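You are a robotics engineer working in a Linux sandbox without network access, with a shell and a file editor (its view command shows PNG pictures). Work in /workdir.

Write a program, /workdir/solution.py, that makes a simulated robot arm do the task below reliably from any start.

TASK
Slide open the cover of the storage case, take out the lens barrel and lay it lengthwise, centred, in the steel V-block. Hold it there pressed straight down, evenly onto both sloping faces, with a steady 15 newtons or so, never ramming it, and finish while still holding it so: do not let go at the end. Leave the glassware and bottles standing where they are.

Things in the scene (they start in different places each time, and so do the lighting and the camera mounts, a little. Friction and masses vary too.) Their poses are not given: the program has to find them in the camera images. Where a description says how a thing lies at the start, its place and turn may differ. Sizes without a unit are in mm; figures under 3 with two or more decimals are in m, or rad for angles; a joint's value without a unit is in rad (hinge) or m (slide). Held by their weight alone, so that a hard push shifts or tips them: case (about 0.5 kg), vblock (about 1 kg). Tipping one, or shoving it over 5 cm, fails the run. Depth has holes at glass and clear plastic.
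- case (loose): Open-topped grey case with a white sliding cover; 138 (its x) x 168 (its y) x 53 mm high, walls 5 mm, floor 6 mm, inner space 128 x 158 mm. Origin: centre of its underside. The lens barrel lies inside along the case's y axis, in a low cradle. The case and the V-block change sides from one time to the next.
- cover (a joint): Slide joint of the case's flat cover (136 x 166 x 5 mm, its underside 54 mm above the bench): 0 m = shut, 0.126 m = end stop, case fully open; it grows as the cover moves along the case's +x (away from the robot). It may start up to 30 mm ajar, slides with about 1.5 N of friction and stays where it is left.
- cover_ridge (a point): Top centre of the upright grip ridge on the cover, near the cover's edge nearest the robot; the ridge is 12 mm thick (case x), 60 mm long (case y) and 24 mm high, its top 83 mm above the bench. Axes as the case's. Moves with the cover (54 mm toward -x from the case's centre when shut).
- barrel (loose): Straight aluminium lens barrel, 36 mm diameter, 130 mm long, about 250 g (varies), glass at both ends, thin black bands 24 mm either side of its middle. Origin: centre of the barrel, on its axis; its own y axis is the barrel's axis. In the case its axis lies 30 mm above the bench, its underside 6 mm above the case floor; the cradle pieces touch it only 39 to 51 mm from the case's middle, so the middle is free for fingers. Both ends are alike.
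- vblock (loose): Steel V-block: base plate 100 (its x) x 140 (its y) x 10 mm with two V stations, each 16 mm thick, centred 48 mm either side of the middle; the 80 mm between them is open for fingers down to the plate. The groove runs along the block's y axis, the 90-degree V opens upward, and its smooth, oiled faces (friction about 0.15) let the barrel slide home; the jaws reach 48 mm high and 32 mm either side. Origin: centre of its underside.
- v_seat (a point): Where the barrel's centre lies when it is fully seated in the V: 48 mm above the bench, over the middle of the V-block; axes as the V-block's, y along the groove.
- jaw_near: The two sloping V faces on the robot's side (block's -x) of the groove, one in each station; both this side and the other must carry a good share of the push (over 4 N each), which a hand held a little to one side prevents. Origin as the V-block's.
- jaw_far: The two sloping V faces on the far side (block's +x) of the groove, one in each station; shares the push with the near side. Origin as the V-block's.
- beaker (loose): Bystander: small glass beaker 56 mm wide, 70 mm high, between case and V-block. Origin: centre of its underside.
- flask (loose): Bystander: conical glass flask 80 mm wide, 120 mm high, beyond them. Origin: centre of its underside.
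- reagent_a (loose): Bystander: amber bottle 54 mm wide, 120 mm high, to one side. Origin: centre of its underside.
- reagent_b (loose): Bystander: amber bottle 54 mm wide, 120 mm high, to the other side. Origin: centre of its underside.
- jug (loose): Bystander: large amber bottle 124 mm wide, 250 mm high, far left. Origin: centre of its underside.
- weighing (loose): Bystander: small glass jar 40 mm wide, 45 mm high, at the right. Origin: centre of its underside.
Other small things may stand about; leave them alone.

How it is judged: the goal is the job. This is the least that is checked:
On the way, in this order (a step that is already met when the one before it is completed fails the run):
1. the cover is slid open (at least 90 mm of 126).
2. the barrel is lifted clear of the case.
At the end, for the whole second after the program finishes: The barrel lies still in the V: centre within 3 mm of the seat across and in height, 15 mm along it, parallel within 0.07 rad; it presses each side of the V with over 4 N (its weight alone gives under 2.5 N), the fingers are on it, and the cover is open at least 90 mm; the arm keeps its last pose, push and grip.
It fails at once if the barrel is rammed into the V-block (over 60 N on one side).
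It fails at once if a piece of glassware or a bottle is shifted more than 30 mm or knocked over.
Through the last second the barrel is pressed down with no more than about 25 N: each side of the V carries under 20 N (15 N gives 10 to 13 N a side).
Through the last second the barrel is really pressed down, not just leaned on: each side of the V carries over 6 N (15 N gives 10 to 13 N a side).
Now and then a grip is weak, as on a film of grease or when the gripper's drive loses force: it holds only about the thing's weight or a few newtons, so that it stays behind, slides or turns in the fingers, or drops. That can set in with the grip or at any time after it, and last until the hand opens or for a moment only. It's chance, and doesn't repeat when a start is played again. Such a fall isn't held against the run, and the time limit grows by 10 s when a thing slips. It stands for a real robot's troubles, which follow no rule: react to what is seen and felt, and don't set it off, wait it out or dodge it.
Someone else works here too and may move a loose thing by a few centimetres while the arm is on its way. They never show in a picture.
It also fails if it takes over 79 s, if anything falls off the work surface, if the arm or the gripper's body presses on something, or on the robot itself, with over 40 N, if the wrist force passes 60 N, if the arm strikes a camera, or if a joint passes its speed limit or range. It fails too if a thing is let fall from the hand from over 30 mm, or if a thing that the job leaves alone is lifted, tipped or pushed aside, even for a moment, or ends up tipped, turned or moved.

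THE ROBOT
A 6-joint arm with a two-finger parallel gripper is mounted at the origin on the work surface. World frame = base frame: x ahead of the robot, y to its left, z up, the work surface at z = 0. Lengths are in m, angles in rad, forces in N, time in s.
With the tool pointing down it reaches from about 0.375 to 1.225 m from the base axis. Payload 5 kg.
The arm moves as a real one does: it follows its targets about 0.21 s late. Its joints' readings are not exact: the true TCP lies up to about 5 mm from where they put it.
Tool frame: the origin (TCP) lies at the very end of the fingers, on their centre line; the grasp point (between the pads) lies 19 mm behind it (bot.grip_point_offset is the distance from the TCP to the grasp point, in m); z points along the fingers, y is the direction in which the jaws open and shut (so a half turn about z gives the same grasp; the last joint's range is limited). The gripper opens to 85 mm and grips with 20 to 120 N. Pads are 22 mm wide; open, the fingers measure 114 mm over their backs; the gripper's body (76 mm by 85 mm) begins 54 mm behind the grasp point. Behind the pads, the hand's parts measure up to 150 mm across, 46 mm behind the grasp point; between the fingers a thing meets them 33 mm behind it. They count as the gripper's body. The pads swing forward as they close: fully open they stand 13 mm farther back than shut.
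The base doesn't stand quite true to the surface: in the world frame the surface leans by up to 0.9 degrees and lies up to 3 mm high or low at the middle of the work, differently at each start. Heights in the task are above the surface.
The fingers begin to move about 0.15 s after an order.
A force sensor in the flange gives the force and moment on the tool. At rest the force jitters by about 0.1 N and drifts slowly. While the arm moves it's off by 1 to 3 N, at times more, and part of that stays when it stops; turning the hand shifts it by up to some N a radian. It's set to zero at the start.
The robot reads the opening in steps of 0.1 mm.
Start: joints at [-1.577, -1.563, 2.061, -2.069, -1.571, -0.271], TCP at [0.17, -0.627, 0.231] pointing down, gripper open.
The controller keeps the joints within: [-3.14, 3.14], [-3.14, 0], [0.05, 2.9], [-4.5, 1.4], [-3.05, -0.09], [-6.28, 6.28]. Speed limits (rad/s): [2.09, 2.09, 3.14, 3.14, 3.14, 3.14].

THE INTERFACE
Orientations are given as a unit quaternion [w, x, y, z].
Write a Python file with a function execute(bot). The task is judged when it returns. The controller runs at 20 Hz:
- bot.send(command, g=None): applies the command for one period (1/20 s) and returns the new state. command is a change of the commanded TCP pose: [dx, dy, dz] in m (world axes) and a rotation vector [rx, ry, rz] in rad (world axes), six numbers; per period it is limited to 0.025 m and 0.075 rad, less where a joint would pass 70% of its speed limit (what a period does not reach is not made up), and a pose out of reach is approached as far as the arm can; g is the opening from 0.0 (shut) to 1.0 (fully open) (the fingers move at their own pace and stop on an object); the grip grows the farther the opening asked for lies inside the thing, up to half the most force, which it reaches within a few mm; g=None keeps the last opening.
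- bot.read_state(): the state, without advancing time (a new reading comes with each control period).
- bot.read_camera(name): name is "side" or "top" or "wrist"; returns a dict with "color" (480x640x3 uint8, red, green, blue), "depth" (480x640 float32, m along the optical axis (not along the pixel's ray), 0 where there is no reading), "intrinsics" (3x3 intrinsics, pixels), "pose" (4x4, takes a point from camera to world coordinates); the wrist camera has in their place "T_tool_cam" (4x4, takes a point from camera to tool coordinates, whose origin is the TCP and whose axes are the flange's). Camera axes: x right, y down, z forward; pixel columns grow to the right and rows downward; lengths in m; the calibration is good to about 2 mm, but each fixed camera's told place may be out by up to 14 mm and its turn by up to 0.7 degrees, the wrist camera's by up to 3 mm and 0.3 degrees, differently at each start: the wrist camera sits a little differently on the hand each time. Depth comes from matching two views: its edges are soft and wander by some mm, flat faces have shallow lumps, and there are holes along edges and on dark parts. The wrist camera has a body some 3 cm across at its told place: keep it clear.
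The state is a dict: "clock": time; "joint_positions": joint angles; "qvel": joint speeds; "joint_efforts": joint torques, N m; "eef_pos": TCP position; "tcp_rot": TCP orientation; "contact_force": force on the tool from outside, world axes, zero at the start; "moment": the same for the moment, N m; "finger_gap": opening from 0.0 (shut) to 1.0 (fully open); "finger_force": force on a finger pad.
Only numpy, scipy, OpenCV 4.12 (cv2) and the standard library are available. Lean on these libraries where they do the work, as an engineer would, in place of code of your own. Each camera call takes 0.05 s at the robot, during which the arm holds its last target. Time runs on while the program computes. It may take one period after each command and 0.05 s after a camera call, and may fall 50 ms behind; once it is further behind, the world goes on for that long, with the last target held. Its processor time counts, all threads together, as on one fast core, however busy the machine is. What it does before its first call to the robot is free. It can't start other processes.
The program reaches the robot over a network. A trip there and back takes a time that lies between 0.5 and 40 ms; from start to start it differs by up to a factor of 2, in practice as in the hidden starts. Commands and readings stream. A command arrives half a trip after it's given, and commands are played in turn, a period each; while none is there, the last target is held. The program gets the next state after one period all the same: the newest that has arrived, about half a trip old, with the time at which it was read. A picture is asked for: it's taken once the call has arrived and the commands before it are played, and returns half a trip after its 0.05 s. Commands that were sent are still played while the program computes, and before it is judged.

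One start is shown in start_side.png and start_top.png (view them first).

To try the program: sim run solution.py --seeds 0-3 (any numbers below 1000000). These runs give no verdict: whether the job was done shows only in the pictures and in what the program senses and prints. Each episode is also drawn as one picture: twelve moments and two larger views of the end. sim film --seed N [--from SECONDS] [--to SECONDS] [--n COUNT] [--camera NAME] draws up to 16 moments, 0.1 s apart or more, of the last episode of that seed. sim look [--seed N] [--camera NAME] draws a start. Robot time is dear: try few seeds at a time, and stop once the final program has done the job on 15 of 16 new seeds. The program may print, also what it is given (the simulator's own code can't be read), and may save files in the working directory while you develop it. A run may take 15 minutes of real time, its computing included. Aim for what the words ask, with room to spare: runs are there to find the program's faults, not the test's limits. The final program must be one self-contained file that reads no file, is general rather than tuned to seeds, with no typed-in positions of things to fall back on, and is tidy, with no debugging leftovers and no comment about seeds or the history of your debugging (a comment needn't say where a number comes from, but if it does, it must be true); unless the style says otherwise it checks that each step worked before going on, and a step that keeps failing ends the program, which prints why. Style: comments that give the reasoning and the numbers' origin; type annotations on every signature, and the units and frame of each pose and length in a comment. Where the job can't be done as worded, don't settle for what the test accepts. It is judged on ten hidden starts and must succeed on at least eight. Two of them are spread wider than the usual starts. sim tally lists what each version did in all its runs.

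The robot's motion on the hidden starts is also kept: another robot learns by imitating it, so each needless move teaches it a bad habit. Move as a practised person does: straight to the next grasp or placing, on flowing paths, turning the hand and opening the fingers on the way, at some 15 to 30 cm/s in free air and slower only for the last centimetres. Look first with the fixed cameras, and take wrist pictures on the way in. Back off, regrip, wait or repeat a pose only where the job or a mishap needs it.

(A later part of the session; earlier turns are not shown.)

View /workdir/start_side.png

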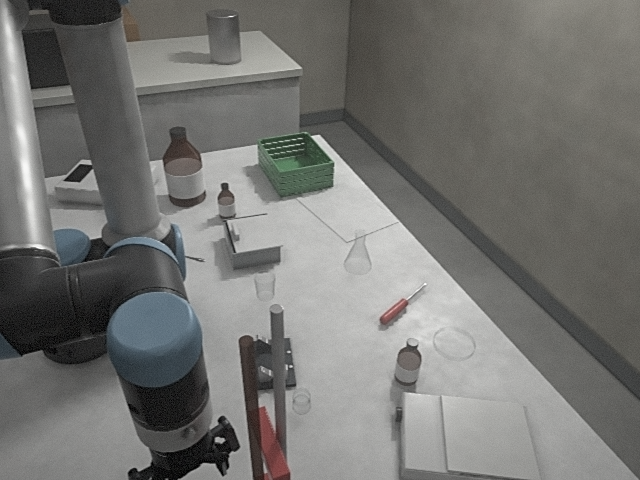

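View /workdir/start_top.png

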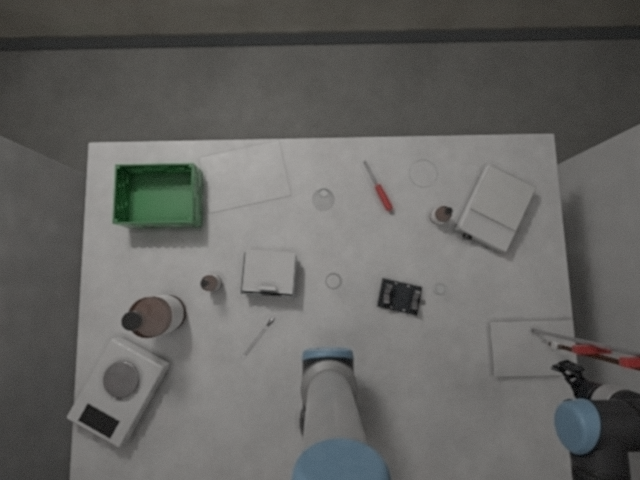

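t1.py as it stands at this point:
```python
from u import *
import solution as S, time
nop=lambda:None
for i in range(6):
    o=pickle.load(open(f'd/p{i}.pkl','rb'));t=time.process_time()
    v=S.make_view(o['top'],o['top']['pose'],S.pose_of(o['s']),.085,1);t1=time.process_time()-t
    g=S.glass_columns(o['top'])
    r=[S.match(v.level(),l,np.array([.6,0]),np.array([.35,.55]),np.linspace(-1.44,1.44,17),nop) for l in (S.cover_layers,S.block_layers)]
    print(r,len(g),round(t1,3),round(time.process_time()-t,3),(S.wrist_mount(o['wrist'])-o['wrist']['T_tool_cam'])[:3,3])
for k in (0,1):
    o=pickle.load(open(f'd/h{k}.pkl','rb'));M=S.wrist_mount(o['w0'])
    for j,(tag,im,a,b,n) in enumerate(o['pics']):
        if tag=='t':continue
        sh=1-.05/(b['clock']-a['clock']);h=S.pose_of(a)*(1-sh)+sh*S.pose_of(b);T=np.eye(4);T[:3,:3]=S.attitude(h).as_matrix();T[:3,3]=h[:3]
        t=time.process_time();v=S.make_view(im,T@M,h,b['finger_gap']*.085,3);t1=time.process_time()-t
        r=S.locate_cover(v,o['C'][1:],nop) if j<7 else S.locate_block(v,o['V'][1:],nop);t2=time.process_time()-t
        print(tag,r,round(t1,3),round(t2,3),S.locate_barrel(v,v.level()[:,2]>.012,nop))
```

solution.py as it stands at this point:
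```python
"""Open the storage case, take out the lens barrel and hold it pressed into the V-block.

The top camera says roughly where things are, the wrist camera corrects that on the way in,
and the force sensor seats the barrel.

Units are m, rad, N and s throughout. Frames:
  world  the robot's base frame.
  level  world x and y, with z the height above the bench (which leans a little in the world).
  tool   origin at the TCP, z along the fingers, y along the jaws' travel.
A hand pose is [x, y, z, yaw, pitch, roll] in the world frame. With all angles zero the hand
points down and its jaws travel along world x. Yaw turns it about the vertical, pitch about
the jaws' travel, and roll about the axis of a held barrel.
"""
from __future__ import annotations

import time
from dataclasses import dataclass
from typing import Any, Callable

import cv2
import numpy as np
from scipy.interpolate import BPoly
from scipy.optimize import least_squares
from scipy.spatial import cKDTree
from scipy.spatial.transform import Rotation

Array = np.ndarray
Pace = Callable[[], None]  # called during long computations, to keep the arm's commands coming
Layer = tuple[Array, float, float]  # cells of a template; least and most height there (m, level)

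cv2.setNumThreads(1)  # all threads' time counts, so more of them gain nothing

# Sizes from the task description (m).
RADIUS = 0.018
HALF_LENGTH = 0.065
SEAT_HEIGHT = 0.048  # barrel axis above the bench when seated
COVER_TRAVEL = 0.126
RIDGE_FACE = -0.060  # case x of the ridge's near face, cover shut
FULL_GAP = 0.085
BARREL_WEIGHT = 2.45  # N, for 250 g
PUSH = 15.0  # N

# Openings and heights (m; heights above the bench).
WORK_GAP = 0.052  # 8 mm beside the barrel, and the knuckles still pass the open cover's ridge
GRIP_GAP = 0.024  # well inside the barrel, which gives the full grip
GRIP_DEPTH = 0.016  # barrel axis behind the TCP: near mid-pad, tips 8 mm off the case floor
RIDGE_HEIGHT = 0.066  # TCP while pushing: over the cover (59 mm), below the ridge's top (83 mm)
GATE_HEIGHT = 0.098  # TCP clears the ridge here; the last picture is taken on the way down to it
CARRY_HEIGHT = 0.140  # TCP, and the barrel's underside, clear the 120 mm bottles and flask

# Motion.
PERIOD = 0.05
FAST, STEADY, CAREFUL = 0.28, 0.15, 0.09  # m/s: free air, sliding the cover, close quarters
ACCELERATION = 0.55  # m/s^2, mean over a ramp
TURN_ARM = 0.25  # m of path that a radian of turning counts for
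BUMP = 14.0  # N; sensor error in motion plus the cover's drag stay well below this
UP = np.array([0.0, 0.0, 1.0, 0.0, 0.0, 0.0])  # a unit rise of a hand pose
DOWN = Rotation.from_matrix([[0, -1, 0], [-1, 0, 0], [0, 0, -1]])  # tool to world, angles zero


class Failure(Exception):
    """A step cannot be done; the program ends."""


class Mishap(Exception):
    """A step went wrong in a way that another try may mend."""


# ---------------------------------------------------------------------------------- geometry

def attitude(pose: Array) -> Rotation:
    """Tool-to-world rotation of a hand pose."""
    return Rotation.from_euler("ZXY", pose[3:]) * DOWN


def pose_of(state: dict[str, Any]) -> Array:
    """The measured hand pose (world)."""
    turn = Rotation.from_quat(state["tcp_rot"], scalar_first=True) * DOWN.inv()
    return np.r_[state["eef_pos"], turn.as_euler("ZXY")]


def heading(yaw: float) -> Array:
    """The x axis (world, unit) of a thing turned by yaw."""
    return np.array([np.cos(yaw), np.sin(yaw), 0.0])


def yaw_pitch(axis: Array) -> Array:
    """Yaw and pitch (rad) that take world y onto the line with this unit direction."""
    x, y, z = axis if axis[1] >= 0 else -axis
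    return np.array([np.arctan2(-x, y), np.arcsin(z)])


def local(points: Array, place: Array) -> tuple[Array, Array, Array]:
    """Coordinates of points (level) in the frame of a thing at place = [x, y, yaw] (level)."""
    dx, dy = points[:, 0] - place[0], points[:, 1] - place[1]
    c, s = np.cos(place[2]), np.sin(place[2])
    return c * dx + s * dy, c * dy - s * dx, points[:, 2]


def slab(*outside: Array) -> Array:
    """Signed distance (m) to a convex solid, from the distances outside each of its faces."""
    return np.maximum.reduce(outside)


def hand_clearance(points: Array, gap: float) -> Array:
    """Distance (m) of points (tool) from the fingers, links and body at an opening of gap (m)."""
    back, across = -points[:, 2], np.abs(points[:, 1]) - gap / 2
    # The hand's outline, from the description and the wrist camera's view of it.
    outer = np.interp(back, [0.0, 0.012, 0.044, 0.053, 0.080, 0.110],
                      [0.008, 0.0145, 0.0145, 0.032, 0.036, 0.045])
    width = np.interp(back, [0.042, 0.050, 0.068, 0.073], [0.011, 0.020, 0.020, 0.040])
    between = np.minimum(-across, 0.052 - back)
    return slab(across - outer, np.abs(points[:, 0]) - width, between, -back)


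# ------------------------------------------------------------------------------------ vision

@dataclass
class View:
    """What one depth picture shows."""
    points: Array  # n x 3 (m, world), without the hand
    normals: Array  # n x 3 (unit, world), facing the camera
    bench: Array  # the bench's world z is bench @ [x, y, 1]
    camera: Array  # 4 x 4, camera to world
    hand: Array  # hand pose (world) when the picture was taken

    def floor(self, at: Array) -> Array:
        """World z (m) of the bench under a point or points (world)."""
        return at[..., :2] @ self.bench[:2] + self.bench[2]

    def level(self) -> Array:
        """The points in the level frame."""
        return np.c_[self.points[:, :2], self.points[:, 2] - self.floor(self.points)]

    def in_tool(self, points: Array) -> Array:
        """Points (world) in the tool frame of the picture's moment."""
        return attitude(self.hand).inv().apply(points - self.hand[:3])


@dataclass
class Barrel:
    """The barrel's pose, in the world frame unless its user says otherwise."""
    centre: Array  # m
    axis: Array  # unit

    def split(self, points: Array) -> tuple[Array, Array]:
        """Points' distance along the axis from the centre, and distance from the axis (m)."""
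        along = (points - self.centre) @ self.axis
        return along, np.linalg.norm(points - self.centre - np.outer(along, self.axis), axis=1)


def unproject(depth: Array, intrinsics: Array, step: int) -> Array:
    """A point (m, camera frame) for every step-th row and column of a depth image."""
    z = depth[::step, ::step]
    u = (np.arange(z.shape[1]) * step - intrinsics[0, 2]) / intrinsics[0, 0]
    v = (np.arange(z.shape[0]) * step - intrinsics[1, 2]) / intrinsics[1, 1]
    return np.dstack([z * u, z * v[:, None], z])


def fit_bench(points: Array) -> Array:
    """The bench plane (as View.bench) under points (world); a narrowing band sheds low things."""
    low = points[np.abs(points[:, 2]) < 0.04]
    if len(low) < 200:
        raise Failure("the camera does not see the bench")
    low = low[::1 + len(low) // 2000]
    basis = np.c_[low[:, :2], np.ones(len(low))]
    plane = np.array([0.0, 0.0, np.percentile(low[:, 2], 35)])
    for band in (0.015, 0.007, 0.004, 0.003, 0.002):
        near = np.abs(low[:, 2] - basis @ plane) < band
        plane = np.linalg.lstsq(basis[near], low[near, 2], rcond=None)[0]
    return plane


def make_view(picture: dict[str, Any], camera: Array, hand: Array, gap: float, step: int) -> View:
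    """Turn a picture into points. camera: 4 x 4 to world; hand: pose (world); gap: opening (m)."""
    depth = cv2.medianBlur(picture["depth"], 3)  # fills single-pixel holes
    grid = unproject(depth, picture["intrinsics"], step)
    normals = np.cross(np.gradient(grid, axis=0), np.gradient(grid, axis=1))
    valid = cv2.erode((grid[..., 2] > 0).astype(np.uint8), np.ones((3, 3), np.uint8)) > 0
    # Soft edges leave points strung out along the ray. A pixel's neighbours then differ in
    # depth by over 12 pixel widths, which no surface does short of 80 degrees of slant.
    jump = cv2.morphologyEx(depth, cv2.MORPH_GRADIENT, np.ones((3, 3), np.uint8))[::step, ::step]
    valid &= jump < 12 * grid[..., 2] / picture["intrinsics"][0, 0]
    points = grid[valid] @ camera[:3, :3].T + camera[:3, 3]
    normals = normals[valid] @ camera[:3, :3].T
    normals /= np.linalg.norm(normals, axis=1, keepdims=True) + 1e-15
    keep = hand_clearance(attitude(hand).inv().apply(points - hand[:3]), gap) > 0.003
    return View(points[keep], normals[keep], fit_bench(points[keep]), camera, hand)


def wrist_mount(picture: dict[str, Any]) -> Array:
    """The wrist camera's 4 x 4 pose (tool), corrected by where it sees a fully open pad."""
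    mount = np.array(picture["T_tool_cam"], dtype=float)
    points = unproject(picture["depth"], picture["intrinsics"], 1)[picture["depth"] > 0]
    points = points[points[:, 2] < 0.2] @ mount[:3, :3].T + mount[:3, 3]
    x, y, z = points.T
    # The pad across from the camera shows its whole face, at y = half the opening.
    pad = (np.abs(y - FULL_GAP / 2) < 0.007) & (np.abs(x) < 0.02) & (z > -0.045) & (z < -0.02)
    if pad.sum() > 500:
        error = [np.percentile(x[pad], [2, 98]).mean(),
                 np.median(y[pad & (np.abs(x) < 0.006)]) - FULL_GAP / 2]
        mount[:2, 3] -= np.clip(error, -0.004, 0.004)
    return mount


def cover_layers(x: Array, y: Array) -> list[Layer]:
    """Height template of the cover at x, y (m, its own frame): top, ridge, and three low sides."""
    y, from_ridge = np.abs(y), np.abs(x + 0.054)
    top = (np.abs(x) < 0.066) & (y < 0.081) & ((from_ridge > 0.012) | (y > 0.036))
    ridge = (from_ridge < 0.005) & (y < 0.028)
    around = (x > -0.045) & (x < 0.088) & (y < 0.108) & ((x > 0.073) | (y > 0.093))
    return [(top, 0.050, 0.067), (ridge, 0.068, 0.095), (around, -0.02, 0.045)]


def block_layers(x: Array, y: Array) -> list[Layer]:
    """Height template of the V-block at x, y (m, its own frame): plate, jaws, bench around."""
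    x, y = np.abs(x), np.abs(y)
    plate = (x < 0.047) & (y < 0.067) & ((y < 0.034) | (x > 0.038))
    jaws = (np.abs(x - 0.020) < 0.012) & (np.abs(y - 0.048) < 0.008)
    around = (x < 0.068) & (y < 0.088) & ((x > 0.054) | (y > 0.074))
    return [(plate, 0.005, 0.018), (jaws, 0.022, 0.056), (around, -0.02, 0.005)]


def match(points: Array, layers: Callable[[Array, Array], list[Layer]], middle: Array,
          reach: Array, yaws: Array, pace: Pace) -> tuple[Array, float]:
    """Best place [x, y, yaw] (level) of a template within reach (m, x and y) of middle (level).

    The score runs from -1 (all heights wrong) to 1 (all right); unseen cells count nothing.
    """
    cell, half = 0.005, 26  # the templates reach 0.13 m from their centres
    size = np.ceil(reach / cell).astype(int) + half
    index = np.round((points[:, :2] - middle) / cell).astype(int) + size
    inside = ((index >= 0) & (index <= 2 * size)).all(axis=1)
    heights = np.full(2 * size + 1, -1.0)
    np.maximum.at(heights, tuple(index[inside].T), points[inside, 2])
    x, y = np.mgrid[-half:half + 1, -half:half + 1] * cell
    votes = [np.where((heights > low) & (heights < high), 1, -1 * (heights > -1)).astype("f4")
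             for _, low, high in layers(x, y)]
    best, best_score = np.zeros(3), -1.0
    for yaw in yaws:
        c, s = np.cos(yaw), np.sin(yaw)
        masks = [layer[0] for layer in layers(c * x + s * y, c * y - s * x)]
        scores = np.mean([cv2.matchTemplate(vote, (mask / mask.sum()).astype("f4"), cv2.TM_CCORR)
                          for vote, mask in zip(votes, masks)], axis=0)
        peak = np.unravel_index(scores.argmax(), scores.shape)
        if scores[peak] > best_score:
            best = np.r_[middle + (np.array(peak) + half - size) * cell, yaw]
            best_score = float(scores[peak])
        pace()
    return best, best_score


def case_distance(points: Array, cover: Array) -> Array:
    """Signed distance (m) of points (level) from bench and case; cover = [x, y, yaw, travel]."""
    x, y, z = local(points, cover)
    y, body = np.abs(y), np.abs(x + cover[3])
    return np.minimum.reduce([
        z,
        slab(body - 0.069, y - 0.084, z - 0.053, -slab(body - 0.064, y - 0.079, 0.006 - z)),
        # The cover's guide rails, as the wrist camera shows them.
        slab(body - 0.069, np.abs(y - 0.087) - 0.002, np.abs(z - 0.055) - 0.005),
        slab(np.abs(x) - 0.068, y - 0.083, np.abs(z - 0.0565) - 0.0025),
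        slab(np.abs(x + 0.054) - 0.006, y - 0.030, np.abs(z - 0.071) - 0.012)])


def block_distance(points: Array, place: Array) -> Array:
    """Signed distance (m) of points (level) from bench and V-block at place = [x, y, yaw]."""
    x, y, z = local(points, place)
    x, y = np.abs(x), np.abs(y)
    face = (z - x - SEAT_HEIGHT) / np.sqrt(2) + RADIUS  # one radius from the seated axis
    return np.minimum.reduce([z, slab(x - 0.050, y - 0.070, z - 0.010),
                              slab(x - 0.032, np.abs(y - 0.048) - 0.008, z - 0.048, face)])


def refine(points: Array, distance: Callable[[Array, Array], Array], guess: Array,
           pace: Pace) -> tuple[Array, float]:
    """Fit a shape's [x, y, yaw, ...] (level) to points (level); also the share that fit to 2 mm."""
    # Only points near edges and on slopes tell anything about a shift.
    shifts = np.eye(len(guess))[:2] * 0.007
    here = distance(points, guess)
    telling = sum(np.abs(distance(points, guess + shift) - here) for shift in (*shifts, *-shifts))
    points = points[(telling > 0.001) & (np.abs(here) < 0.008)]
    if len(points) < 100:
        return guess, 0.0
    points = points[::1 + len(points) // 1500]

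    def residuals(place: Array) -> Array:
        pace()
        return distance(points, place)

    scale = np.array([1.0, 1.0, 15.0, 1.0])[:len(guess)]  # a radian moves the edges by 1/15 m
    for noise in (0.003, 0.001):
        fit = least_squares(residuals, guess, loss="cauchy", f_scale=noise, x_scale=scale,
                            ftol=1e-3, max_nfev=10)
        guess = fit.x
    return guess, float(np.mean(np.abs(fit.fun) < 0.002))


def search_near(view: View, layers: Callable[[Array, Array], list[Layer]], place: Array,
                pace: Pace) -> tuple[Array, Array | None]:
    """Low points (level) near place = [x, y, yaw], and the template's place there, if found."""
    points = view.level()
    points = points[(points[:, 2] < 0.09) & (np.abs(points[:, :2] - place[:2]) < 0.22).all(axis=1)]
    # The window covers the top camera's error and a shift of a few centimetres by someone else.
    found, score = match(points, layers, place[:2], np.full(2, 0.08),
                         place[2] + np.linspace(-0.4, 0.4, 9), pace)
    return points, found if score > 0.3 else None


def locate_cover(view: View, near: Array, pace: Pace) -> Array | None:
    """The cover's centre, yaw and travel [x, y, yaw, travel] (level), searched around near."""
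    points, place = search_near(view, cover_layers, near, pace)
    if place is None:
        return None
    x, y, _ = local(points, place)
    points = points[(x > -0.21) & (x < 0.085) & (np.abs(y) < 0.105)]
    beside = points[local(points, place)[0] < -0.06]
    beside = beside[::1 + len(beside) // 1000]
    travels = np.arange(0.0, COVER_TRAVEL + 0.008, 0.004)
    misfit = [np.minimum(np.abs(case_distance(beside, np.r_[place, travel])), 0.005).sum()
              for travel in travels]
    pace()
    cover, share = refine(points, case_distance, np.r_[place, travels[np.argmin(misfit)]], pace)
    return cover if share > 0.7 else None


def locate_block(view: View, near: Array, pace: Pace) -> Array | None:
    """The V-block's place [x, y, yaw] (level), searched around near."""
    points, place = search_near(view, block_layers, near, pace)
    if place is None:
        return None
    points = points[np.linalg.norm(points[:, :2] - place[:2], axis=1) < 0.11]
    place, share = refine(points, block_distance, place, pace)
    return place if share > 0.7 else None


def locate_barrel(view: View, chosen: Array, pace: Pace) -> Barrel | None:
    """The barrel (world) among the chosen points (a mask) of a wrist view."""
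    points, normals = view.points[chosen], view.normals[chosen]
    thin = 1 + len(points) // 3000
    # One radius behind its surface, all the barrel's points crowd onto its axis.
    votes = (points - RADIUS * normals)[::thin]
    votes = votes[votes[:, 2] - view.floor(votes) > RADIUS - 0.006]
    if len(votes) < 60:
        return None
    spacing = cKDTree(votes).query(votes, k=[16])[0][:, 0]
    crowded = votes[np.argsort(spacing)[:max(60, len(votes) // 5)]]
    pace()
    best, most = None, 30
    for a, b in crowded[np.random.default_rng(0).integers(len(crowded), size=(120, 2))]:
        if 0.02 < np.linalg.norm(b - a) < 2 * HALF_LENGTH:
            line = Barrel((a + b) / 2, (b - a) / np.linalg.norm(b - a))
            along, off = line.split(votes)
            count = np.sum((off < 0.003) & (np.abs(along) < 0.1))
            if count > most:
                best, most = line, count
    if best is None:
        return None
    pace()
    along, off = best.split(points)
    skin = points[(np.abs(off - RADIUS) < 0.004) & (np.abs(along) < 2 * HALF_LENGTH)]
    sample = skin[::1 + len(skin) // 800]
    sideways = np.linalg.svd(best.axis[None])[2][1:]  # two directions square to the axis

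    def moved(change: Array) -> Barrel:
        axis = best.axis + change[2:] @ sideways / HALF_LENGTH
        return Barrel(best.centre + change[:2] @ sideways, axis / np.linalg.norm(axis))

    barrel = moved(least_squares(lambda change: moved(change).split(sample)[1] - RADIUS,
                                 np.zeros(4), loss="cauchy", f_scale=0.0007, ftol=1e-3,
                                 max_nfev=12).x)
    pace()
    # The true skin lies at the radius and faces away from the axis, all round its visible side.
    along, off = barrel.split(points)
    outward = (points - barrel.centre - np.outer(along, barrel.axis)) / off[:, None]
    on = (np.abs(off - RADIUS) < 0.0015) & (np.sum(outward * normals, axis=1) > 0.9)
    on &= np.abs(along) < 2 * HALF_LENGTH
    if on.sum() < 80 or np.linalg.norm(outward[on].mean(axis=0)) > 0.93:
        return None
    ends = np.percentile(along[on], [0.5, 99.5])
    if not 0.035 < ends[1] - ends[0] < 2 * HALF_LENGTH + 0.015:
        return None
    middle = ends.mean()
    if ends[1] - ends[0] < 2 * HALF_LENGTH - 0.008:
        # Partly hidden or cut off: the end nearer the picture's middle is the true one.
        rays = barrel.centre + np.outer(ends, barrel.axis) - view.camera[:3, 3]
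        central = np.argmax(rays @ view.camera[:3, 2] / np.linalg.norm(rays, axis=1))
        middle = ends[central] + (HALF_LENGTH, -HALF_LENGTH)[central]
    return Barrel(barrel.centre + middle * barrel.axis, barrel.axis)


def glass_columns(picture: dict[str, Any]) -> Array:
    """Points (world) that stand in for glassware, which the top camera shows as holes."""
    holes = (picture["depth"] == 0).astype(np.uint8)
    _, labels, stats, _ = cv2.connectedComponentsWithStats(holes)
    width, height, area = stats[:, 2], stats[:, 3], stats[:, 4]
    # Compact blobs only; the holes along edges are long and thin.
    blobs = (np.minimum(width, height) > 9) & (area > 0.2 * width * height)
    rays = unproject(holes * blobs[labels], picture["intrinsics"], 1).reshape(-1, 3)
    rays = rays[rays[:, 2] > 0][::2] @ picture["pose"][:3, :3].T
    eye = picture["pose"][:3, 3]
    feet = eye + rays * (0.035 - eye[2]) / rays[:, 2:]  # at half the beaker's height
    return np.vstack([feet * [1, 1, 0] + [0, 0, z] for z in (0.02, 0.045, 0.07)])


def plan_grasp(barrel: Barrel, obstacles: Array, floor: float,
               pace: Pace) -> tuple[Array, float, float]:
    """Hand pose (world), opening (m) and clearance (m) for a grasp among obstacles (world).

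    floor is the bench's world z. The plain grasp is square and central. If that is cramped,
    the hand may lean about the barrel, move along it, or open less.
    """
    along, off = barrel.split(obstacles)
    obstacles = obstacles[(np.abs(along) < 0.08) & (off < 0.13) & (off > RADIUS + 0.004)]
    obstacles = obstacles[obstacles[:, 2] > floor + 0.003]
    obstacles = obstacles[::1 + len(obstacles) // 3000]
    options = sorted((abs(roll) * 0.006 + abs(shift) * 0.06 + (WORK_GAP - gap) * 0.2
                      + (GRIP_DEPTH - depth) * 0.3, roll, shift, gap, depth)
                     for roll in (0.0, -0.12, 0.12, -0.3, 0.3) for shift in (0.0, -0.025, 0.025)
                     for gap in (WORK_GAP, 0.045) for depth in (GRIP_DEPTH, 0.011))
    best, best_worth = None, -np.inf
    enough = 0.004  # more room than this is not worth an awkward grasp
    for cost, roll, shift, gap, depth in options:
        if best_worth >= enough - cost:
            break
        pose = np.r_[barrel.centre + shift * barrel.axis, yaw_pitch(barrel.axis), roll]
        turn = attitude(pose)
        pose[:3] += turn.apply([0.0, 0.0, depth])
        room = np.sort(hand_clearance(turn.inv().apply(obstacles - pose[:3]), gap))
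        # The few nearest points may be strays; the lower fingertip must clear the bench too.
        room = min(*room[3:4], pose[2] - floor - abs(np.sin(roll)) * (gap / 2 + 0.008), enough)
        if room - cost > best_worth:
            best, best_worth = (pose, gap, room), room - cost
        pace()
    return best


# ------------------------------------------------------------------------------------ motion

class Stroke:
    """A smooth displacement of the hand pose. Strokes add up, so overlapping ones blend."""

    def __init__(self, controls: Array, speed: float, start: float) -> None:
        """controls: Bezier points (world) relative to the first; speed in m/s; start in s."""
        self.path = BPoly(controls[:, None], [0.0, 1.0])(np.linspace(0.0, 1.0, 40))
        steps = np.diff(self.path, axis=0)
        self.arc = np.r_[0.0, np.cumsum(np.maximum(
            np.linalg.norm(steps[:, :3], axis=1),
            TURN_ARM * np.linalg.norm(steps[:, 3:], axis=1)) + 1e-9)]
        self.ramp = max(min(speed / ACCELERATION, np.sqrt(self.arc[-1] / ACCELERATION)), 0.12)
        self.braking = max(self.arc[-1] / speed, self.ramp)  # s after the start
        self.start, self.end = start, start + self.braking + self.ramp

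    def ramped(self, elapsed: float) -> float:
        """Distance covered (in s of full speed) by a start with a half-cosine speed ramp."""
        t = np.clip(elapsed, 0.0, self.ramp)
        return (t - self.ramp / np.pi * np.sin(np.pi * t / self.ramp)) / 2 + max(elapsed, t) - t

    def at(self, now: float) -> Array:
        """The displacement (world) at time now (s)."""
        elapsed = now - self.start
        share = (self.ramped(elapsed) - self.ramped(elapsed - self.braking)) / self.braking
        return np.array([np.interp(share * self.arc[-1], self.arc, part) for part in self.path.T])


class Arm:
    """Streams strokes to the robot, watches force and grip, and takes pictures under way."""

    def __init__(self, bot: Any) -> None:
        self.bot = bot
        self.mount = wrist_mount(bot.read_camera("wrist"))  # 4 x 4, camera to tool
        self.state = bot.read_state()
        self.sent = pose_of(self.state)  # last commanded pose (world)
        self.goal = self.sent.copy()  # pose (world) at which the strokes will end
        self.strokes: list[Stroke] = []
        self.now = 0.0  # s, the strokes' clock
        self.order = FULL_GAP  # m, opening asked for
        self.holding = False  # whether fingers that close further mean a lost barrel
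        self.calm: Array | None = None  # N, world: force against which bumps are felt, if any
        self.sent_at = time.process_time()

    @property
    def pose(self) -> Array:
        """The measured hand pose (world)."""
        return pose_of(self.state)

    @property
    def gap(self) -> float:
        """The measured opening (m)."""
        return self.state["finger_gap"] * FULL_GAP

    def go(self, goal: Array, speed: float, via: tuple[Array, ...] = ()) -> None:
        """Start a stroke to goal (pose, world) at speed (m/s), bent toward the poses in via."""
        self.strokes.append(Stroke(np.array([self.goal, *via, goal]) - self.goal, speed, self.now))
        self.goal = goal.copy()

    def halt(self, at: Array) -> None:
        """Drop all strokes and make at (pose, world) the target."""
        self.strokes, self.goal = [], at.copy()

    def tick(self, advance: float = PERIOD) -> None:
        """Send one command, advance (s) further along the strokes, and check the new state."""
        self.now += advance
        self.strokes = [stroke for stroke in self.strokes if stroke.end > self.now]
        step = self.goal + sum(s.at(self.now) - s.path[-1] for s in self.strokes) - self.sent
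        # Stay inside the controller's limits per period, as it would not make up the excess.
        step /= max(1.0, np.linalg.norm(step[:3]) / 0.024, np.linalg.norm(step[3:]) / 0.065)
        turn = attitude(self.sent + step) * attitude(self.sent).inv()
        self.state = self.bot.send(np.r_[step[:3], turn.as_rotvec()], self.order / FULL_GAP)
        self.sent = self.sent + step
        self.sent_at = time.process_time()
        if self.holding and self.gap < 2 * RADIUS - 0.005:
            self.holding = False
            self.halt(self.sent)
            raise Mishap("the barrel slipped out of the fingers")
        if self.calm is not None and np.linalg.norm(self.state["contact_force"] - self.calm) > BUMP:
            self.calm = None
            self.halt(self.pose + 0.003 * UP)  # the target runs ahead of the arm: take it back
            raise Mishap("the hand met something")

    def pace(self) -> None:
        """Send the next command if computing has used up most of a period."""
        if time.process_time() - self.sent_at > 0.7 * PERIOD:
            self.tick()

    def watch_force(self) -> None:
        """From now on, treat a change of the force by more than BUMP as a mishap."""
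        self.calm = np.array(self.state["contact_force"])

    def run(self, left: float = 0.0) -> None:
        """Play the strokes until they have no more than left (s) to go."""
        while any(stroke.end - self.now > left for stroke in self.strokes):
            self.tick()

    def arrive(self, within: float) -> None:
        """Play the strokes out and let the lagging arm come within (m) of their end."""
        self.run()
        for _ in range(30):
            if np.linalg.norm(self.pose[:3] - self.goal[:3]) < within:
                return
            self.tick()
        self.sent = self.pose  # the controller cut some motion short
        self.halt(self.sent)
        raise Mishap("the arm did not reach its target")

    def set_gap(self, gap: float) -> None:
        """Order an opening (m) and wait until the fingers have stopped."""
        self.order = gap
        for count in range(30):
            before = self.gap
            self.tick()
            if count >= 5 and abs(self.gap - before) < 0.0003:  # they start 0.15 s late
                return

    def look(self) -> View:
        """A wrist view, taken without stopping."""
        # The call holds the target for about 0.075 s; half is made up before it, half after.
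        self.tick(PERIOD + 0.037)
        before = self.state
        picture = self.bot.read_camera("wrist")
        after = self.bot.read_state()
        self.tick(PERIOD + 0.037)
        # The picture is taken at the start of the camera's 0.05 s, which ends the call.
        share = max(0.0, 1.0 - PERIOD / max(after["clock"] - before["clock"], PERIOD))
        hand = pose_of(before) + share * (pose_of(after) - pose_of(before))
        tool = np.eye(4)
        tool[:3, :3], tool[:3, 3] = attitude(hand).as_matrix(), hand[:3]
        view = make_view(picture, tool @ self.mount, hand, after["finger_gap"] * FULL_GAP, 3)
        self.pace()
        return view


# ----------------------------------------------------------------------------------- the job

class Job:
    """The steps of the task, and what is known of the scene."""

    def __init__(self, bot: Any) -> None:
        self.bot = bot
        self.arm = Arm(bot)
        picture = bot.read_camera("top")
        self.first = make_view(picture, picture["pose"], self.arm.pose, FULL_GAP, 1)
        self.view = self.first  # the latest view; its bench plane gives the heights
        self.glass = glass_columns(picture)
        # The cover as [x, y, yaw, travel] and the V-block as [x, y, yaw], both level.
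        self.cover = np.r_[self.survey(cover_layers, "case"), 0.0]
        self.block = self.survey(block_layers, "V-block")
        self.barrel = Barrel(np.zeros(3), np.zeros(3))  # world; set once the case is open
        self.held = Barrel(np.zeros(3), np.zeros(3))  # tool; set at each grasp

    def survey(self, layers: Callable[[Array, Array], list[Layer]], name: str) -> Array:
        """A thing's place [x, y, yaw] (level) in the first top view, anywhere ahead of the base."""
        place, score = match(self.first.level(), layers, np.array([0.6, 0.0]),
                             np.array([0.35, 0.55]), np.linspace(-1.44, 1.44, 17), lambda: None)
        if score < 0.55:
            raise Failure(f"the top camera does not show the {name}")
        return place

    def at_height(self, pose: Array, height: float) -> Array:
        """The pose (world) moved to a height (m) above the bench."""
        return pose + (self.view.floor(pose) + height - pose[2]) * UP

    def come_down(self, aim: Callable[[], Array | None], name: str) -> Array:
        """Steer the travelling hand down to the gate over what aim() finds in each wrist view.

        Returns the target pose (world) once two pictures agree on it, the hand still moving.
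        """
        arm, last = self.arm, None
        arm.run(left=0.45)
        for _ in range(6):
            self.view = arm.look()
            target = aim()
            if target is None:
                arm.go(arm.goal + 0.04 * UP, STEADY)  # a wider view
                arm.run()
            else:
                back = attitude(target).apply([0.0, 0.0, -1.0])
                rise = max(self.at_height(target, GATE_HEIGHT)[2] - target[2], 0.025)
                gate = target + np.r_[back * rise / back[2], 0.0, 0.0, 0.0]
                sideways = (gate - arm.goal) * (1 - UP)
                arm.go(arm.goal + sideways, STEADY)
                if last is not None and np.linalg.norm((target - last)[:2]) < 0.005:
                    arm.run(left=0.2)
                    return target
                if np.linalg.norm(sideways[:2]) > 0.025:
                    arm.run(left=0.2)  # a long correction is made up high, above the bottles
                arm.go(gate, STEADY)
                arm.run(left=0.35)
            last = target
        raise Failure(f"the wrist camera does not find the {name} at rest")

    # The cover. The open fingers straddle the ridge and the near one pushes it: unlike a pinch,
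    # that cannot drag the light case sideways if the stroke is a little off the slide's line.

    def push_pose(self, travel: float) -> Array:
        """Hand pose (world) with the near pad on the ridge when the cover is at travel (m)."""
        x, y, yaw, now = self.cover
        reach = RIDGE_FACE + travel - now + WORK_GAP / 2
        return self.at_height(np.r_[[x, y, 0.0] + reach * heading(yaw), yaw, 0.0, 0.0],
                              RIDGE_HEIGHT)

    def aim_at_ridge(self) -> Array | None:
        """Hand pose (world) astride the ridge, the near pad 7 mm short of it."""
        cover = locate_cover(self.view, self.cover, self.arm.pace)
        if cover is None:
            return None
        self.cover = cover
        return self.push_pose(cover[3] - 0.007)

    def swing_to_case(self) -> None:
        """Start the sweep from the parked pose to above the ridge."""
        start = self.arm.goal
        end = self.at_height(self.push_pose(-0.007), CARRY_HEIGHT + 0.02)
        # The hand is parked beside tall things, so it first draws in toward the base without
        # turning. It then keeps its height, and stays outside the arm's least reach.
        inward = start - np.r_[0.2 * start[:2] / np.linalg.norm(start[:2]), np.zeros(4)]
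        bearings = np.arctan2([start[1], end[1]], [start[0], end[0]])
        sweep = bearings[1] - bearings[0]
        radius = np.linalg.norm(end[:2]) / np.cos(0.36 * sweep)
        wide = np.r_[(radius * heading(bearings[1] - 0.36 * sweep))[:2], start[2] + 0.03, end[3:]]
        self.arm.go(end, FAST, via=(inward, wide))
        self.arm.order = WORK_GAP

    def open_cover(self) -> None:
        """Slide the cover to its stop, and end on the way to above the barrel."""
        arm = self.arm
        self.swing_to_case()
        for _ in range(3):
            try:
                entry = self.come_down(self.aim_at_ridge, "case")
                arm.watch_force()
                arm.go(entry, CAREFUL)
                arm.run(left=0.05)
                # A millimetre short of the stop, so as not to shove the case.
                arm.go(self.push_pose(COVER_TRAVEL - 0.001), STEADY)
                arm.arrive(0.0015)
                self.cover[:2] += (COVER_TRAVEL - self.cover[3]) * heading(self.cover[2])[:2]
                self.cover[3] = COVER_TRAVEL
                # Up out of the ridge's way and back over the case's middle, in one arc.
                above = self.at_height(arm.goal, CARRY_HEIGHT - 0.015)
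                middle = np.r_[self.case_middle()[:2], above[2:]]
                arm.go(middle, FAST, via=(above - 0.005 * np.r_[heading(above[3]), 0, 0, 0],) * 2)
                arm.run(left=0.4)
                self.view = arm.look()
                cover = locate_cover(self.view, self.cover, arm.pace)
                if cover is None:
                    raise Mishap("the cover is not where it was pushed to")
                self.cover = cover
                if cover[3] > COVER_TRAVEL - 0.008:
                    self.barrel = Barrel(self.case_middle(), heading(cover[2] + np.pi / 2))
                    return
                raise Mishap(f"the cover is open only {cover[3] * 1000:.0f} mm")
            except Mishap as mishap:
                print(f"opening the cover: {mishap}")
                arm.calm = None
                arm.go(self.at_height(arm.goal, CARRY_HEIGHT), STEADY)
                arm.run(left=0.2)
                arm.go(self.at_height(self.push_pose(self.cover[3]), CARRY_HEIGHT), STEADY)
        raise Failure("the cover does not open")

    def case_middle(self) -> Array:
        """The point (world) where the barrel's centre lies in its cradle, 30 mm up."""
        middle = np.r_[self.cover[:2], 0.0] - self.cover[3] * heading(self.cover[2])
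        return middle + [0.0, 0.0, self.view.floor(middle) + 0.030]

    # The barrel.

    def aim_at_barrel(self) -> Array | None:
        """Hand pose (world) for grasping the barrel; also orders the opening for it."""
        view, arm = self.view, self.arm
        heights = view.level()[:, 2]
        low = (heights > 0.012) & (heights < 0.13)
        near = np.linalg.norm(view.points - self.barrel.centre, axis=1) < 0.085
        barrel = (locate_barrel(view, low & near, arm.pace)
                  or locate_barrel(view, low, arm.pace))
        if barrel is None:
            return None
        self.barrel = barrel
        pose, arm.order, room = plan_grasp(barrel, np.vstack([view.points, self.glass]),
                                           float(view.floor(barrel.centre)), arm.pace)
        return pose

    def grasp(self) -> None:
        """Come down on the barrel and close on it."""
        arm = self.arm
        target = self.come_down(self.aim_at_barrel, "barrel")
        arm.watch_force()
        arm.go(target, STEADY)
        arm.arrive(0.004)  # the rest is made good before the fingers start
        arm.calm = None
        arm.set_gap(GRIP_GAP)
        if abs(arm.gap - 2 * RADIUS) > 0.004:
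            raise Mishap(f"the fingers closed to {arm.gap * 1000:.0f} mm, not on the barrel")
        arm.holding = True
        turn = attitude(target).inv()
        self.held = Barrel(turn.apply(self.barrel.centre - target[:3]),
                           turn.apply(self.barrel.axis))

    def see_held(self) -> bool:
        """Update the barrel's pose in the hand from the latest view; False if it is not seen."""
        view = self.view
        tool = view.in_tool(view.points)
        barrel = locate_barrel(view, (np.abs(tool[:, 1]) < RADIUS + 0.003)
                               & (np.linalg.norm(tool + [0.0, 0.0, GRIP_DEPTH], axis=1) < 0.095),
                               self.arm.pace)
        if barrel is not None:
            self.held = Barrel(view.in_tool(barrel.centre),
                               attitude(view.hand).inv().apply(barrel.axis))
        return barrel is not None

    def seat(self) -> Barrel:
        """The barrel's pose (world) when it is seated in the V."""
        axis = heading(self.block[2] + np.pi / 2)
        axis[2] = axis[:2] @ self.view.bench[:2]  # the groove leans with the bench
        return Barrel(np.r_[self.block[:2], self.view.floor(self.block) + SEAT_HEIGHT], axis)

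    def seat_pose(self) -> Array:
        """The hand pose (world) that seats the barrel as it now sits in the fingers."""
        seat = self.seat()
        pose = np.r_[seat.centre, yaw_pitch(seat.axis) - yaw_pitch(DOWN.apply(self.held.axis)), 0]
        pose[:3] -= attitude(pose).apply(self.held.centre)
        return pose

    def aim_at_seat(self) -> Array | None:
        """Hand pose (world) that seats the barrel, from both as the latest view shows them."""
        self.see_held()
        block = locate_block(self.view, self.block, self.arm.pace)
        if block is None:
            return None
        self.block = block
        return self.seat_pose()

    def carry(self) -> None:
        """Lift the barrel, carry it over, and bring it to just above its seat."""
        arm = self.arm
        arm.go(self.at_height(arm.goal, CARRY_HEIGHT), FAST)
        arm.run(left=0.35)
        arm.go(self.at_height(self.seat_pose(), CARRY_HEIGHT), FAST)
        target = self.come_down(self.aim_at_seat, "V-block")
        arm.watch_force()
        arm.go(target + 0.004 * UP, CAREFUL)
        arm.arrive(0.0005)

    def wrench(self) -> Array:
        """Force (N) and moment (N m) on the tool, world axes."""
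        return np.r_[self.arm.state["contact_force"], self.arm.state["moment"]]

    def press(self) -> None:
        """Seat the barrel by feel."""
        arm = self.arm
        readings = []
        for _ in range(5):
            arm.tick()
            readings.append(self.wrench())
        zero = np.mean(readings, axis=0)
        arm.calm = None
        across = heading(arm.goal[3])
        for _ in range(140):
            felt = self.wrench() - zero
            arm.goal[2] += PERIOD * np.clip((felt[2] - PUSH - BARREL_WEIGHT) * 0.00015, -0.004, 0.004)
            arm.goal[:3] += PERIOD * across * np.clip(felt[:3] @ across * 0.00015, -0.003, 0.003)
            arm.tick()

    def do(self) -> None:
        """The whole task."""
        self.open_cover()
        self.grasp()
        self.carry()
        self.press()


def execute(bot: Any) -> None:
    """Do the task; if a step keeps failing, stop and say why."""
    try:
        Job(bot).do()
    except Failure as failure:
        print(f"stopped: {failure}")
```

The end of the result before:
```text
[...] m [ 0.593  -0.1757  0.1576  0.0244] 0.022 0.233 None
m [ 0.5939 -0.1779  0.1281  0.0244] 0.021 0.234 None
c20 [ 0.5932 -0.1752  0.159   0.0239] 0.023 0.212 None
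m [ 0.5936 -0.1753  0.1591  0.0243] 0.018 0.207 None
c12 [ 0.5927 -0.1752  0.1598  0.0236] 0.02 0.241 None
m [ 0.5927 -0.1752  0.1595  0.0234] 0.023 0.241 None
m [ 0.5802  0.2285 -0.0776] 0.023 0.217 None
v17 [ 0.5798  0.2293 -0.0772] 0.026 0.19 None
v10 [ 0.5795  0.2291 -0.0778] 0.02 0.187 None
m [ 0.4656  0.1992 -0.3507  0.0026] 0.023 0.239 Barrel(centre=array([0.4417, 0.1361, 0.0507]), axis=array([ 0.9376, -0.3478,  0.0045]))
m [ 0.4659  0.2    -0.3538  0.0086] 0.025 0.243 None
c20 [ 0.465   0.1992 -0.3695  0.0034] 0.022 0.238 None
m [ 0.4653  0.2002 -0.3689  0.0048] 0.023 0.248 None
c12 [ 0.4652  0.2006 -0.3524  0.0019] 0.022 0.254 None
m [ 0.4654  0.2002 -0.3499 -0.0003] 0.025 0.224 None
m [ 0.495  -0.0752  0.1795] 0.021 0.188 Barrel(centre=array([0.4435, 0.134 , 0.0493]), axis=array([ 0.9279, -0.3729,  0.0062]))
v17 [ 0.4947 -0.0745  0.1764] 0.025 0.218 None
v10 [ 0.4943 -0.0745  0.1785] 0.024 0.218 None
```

```bash
cd /workdir; sed -i 's/ftol=1e-3, max_nfev=10/ftol=1e-5, max_nfev=12/' solution.py; OMP_NUM_THREADS=1 python3 -m cProfile -s tottime t1.py | sed -n 7,50p | cut -c1-150
```

```text
m [ 0.593  -0.1757  0.1576  0.0244] 0.026 0.27 None
m [ 0.5939 -0.1758  0.1531  0.0238] 0.024 0.252 None
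c20 [ 0.5932 -0.1752  0.159   0.0239] 0.023 0.26 None
m [ 0.5936 -0.1753  0.1592  0.0243] 0.02 0.183 None
c12 [ 0.5927 -0.1752  0.1597  0.0236] 0.026 0.225 None
m [ 0.5927 -0.1751  0.1596  0.0233] 0.02 0.219 None
m [ 0.5802  0.2285 -0.0775] 0.021 0.184 None
v17 [ 0.5798  0.2293 -0.077 ] 0.023 0.205 None
v10 [ 0.5795  0.2291 -0.0778] 0.023 0.206 None
m [ 0.4656  0.1992 -0.3506  0.0034] 0.024 0.233 Barrel(centre=array([0.4417, 0.1361, 0.0507]), axis=array([ 0.9376, -0.3478,  0.0045]))
m [ 0.4659  0.2001 -0.3505  0.005 ] 0.02 0.281 None
c20 [ 0.4655  0.2003 -0.3614  0.0022] 0.026 0.253 None
m [ 0.4653  0.2002 -0.3687  0.0046] 0.024 0.275 None
c12 [ 0.4652  0.2006 -0.3524  0.0019] 0.025 0.273 None
m [ 0.4654  0.2003 -0.3502 -0.0003] 0.022 0.283 None
m [ 0.495  -0.0752  0.1793] 0.029 0.213 Barrel(centre=array([0.4435, 0.134 , 0.0493]), axis=array([ 0.9279, -0.3729,  0.0062]))
v17 [ 0.4947 -0.0745  0.1764] 0.018 0.178 None
v10 [ 0.4943 -0.0745  0.1785] 0.022 0.217 None
         877819 function calls (860679 primitive calls) in 10.621 seconds

   Ordered by: internal time

   ncalls  tottime  percall  cumtime  percall filename:lineno(function)
     1098    3.481    0.003    3.481    0.003 {matchTemplate}
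    19854    0.913    0.000    0.913    0.000 {method 'reduce' of 'numpy.ufunc' objects}
       24    0.784    0.033    2.133    0.089 solution.py:174(make_view)
       30    0.493    0.016    4.478    0.149 solution.py:224(match)
       18    0.237    0.013    0.940    0.052 solution.py:337(locate_barrel)
     4734    0.229    0.000    0.229    0.000 {method 'astype' of 'numpy.ndarray' objects}
       48    0.213    0.004    0.217    0.005 _function_base_impl.py:994(gradient)
        8    0.180    0.022    0.240    0.030 solution.py:191(wrist_mount)
     1566    0.177    0.000    0.390    0.000 solution.py:253(case_distance)
       24    0.174    0.007    0.360    0.015 numeric.py:1556(cross)
     2067    0.165    0.000    0.442    0.000 solution.py:146(split)
      706    0.118    0.000    0.127    0.000 _index_tricks_impl.py:344(__getitem__)
      511    0.116    0.000    0.116    0.000 {built-in method marshal.loads}
     8377    0.110    0.000    0.375    0.000 _linalg.py:2623(norm)
    95/92    0.103    0.001    0.111    0.001 {built-in method _imp.create_dynamic}
     2085    0.098    0.000    0.102    0.000 numeric.py:910(outer)
     1856    0.094    0.000    0.094    0.000 solution.py:93(local)
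       24    0.092    0.004    0.141    0.006 solution.py:160(fit_bench)
       30    0.091    0.003    0.091    0.003 {method 'at' of 'numpy.ufunc' objects}
       38    0.088    0.002    0.089    0.002 _shape_base_impl.py:676(dstack)
       24    0.073    0.003    0.398    0.017 solution.py:105(hand_clearance)
```

```bash
cd /workdir; python3 - <<'E'
s=open('solution.py').read()
def rep(a,b,c=1):
    global s
    assert s.count(a)==c,(a,s.count(a)); s=s.replace(a,b)
rep("from scipy.interpolate","from scipy import fft\nfrom scipy.interpolate")
rep('''    votes = [np.where((heights > low) & (heights < high), 1, -1 * (heights > -1)).astype("f4")
             for _, low, high in layers(x, y)]
''','''    votes = [np.where((heights > low) & (heights < high), 1, -1 * (heights > -1))
             for _, low, high in layers(x, y)]
    shape = [fft.next_fast_len(n, real=True) for n in heights.shape]
    spectra = fft.rfft2(np.array(votes, dtype="f4"), shape)
    rows, columns = np.array(heights.shape) - 2 * half
''')
rep('''        masks = [layer[0] for layer in layers(c * x + s * y, c * y - s * x)]
        scores = np.mean([cv2.matchTemplate(vote, (mask / mask.sum()).astype("f4"), cv2.TM_CCORR)
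                          for vote, mask in zip(votes, masks)], axis=0)
''','''        masks = [mask / mask.sum() for mask, _, _ in layers(c * x + s * y, c * y - s * x)]
        product = spectra * fft.rfft2(np.array(masks, dtype="f4"), shape).conj()
        scores = fft.irfft2(product.mean(axis=0), shape)[:rows, :columns]  # cross-correlation
''')
rep('''    bench: Array  # the''','''    rims: Array  # m x 3 (m, world), on edges that hide what lies behind them
    bench: Array  # the''')
rep('''    def level(self) -> Array:
        """The points in the level frame."""
        return np.c_[self.points[:, :2], self.points[:, 2] - self.floor(self.points)]
''','''    def level(self, points: Array) -> Array:
        """Points (world) in the level frame."""
        return np.c_[points[:, :2], points[:, 2] - self.floor(points)]
''')
rep("self.first.level()","self.first.level(self.first.points)")
rep("view.level()[:, 2]","view.level(view.points)[:, 2]")
rep('''    points = view.level()
''','''    # Rim points, lowered a little, stand for the side faces that cannot be seen from above.
    points = view.level(np.vstack([view.points, view.rims - [0.0, 0.0, 0.002]]))
''')
rep('''def make_view(''','''def find_rims(depth: Array, intrinsics: Array) -> Array:
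    """Points (m, camera frame) on the near side of steps in depth, half way down the soft edge."""
    window = np.ones((5, 5), np.uint8)
    near, far = cv2.erode(depth, window), cv2.dilate(depth, window)
    front = (depth < (near + far) / 2).astype(np.uint8)
    border = cv2.erode(front, cv2.getStructuringElement(cv2.MORPH_CROSS, (3, 3))) < front
    v, u = np.nonzero(border & (near > 0) & (far - near > 0.02))
    return np.c_[u, v, np.ones(len(u))] @ np.linalg.inv(intrinsics).T * near[v, u, None]


def make_view(''')
rep('''    return View(points[keep], normals[keep], fit_bench(points[keep]), camera, hand)''','''    rims = find_rims(depth, picture["intrinsics"])[::step] @ camera[:3, :3].T + camera[:3, 3]
    rims = rims[attitude(hand).inv().apply(rims - hand[:3])[:, 2] > 0.005]  # not the hand's own
    return View(points[keep], normals[keep], rims, fit_bench(points[keep]), camera, hand)''')
rep("normals, axis=1) > 0.9)","normals, axis=1) > 0.93)")
rep('''    middle = ends.mean()
''','''    around = (off < RADIUS + 0.008) & (along > ends[0]) & (along < ends[1])
    if on.sum() < 0.7 * around.sum():  # a box's edge sticks out of the fitted cylinder
        return None
    middle = ends.mean()
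''')
rep("self.arm.pose, FULL_GAP, 1)","self.arm.pose, FULL_GAP, 1)")
open('solution.py','w').write(s)
E
sed -i 's/v.level()/v.level(v.points)/g' t1.py; OMP_NUM_THREADS=1 python3 t1.py
```

```text
[(array([ 0.525, -0.165,  0.36 ]), 0.949885904788971), (array([ 0.445,  0.23 , -0.36 ]), 0.9340130090713501)] 6312 0.518 0.795 [-0.0003  0.0003  0.    ]
[(array([ 0.47 ,  0.205, -0.36 ]), 0.9350978136062622), (array([ 0.5 , -0.07,  0.18]), 0.9803792834281921)] 7275 0.417 0.677 [ 0.0011 -0.0005  0.    ]
[(array([ 0.585, -0.155,  0.18 ]), 0.9110906720161438), (array([0.565, 0.25 , 0.   ]), 0.9384764432907104)] 6213 0.21 0.479 [0.0011 0.0022 0.    ]
[(array([ 0.555,  0.14 , -0.36 ]), 0.9388779401779175), (array([ 0.445, -0.275, -0.36 ]), 0.9515678882598877)] 6759 0.208 0.477 [0.0021 0.0001 0.    ]
[(array([ 0.565, -0.275, -0.36 ]), 0.8672320246696472), (array([ 0.59,  0.22, -0.36]), 0.9902520179748535)] 6177 0.19 0.456 [-0.0019 -0.0002  0.    ]
[(array([ 0.59,  0.26, -0.36]), 0.8997126221656799), (array([ 0.485, -0.235, -0.18 ]), 0.8932092785835266)] 6417 0.218 0.483 [-0.001   0.0004  0.    ]
m [ 0.5928 -0.1758  0.1605  0.0242] 0.031 0.088 None
m [ 0.593  -0.1757  0.158   0.0236] 0.028 0.09 None
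c20 [ 0.5934 -0.1752  0.1588  0.024 ] 0.028 0.089 None
m [ 0.5934 -0.1753  0.1588  0.0241] 0.029 0.096 None
c12 [ 0.593  -0.1752  0.1597  0.0239] 0.029 0.113 None
m [ 0.5932 -0.1751  0.1595  0.0239] 0.028 0.101 None
m [ 0.5802  0.2285 -0.0767] 0.028 0.066 None
v17 [ 0.5798  0.2291 -0.0763] 0.029 0.067 None
v10 [ 0.5795  0.229  -0.0775] 0.028 0.067 None
m [ 0.4649  0.1993 -0.3514  0.0005] 0.029 0.093 None
m [ 0.4655  0.1999 -0.3531  0.0054] 0.029 0.096 None
c20 [ 0.4646  0.199  -0.3531  0.    ] 0.03 0.105 None
m [ 0.4646  0.1989 -0.3535  0.0005] 0.029 0.107 None
c12 [ 0.4643  0.1986 -0.3587  0.0008] 0.029 0.109 None
m [ 0.4647  0.1989 -0.3553  0.0009] 0.026 0.106 None
m [ 0.4951 -0.0754  0.1796] 0.029 0.067 None
v17 [ 0.4947 -0.0746  0.1761] 0.031 0.07 None
v10 [ 0.4943 -0.0747  0.1781] 0.029 0.071 None
```

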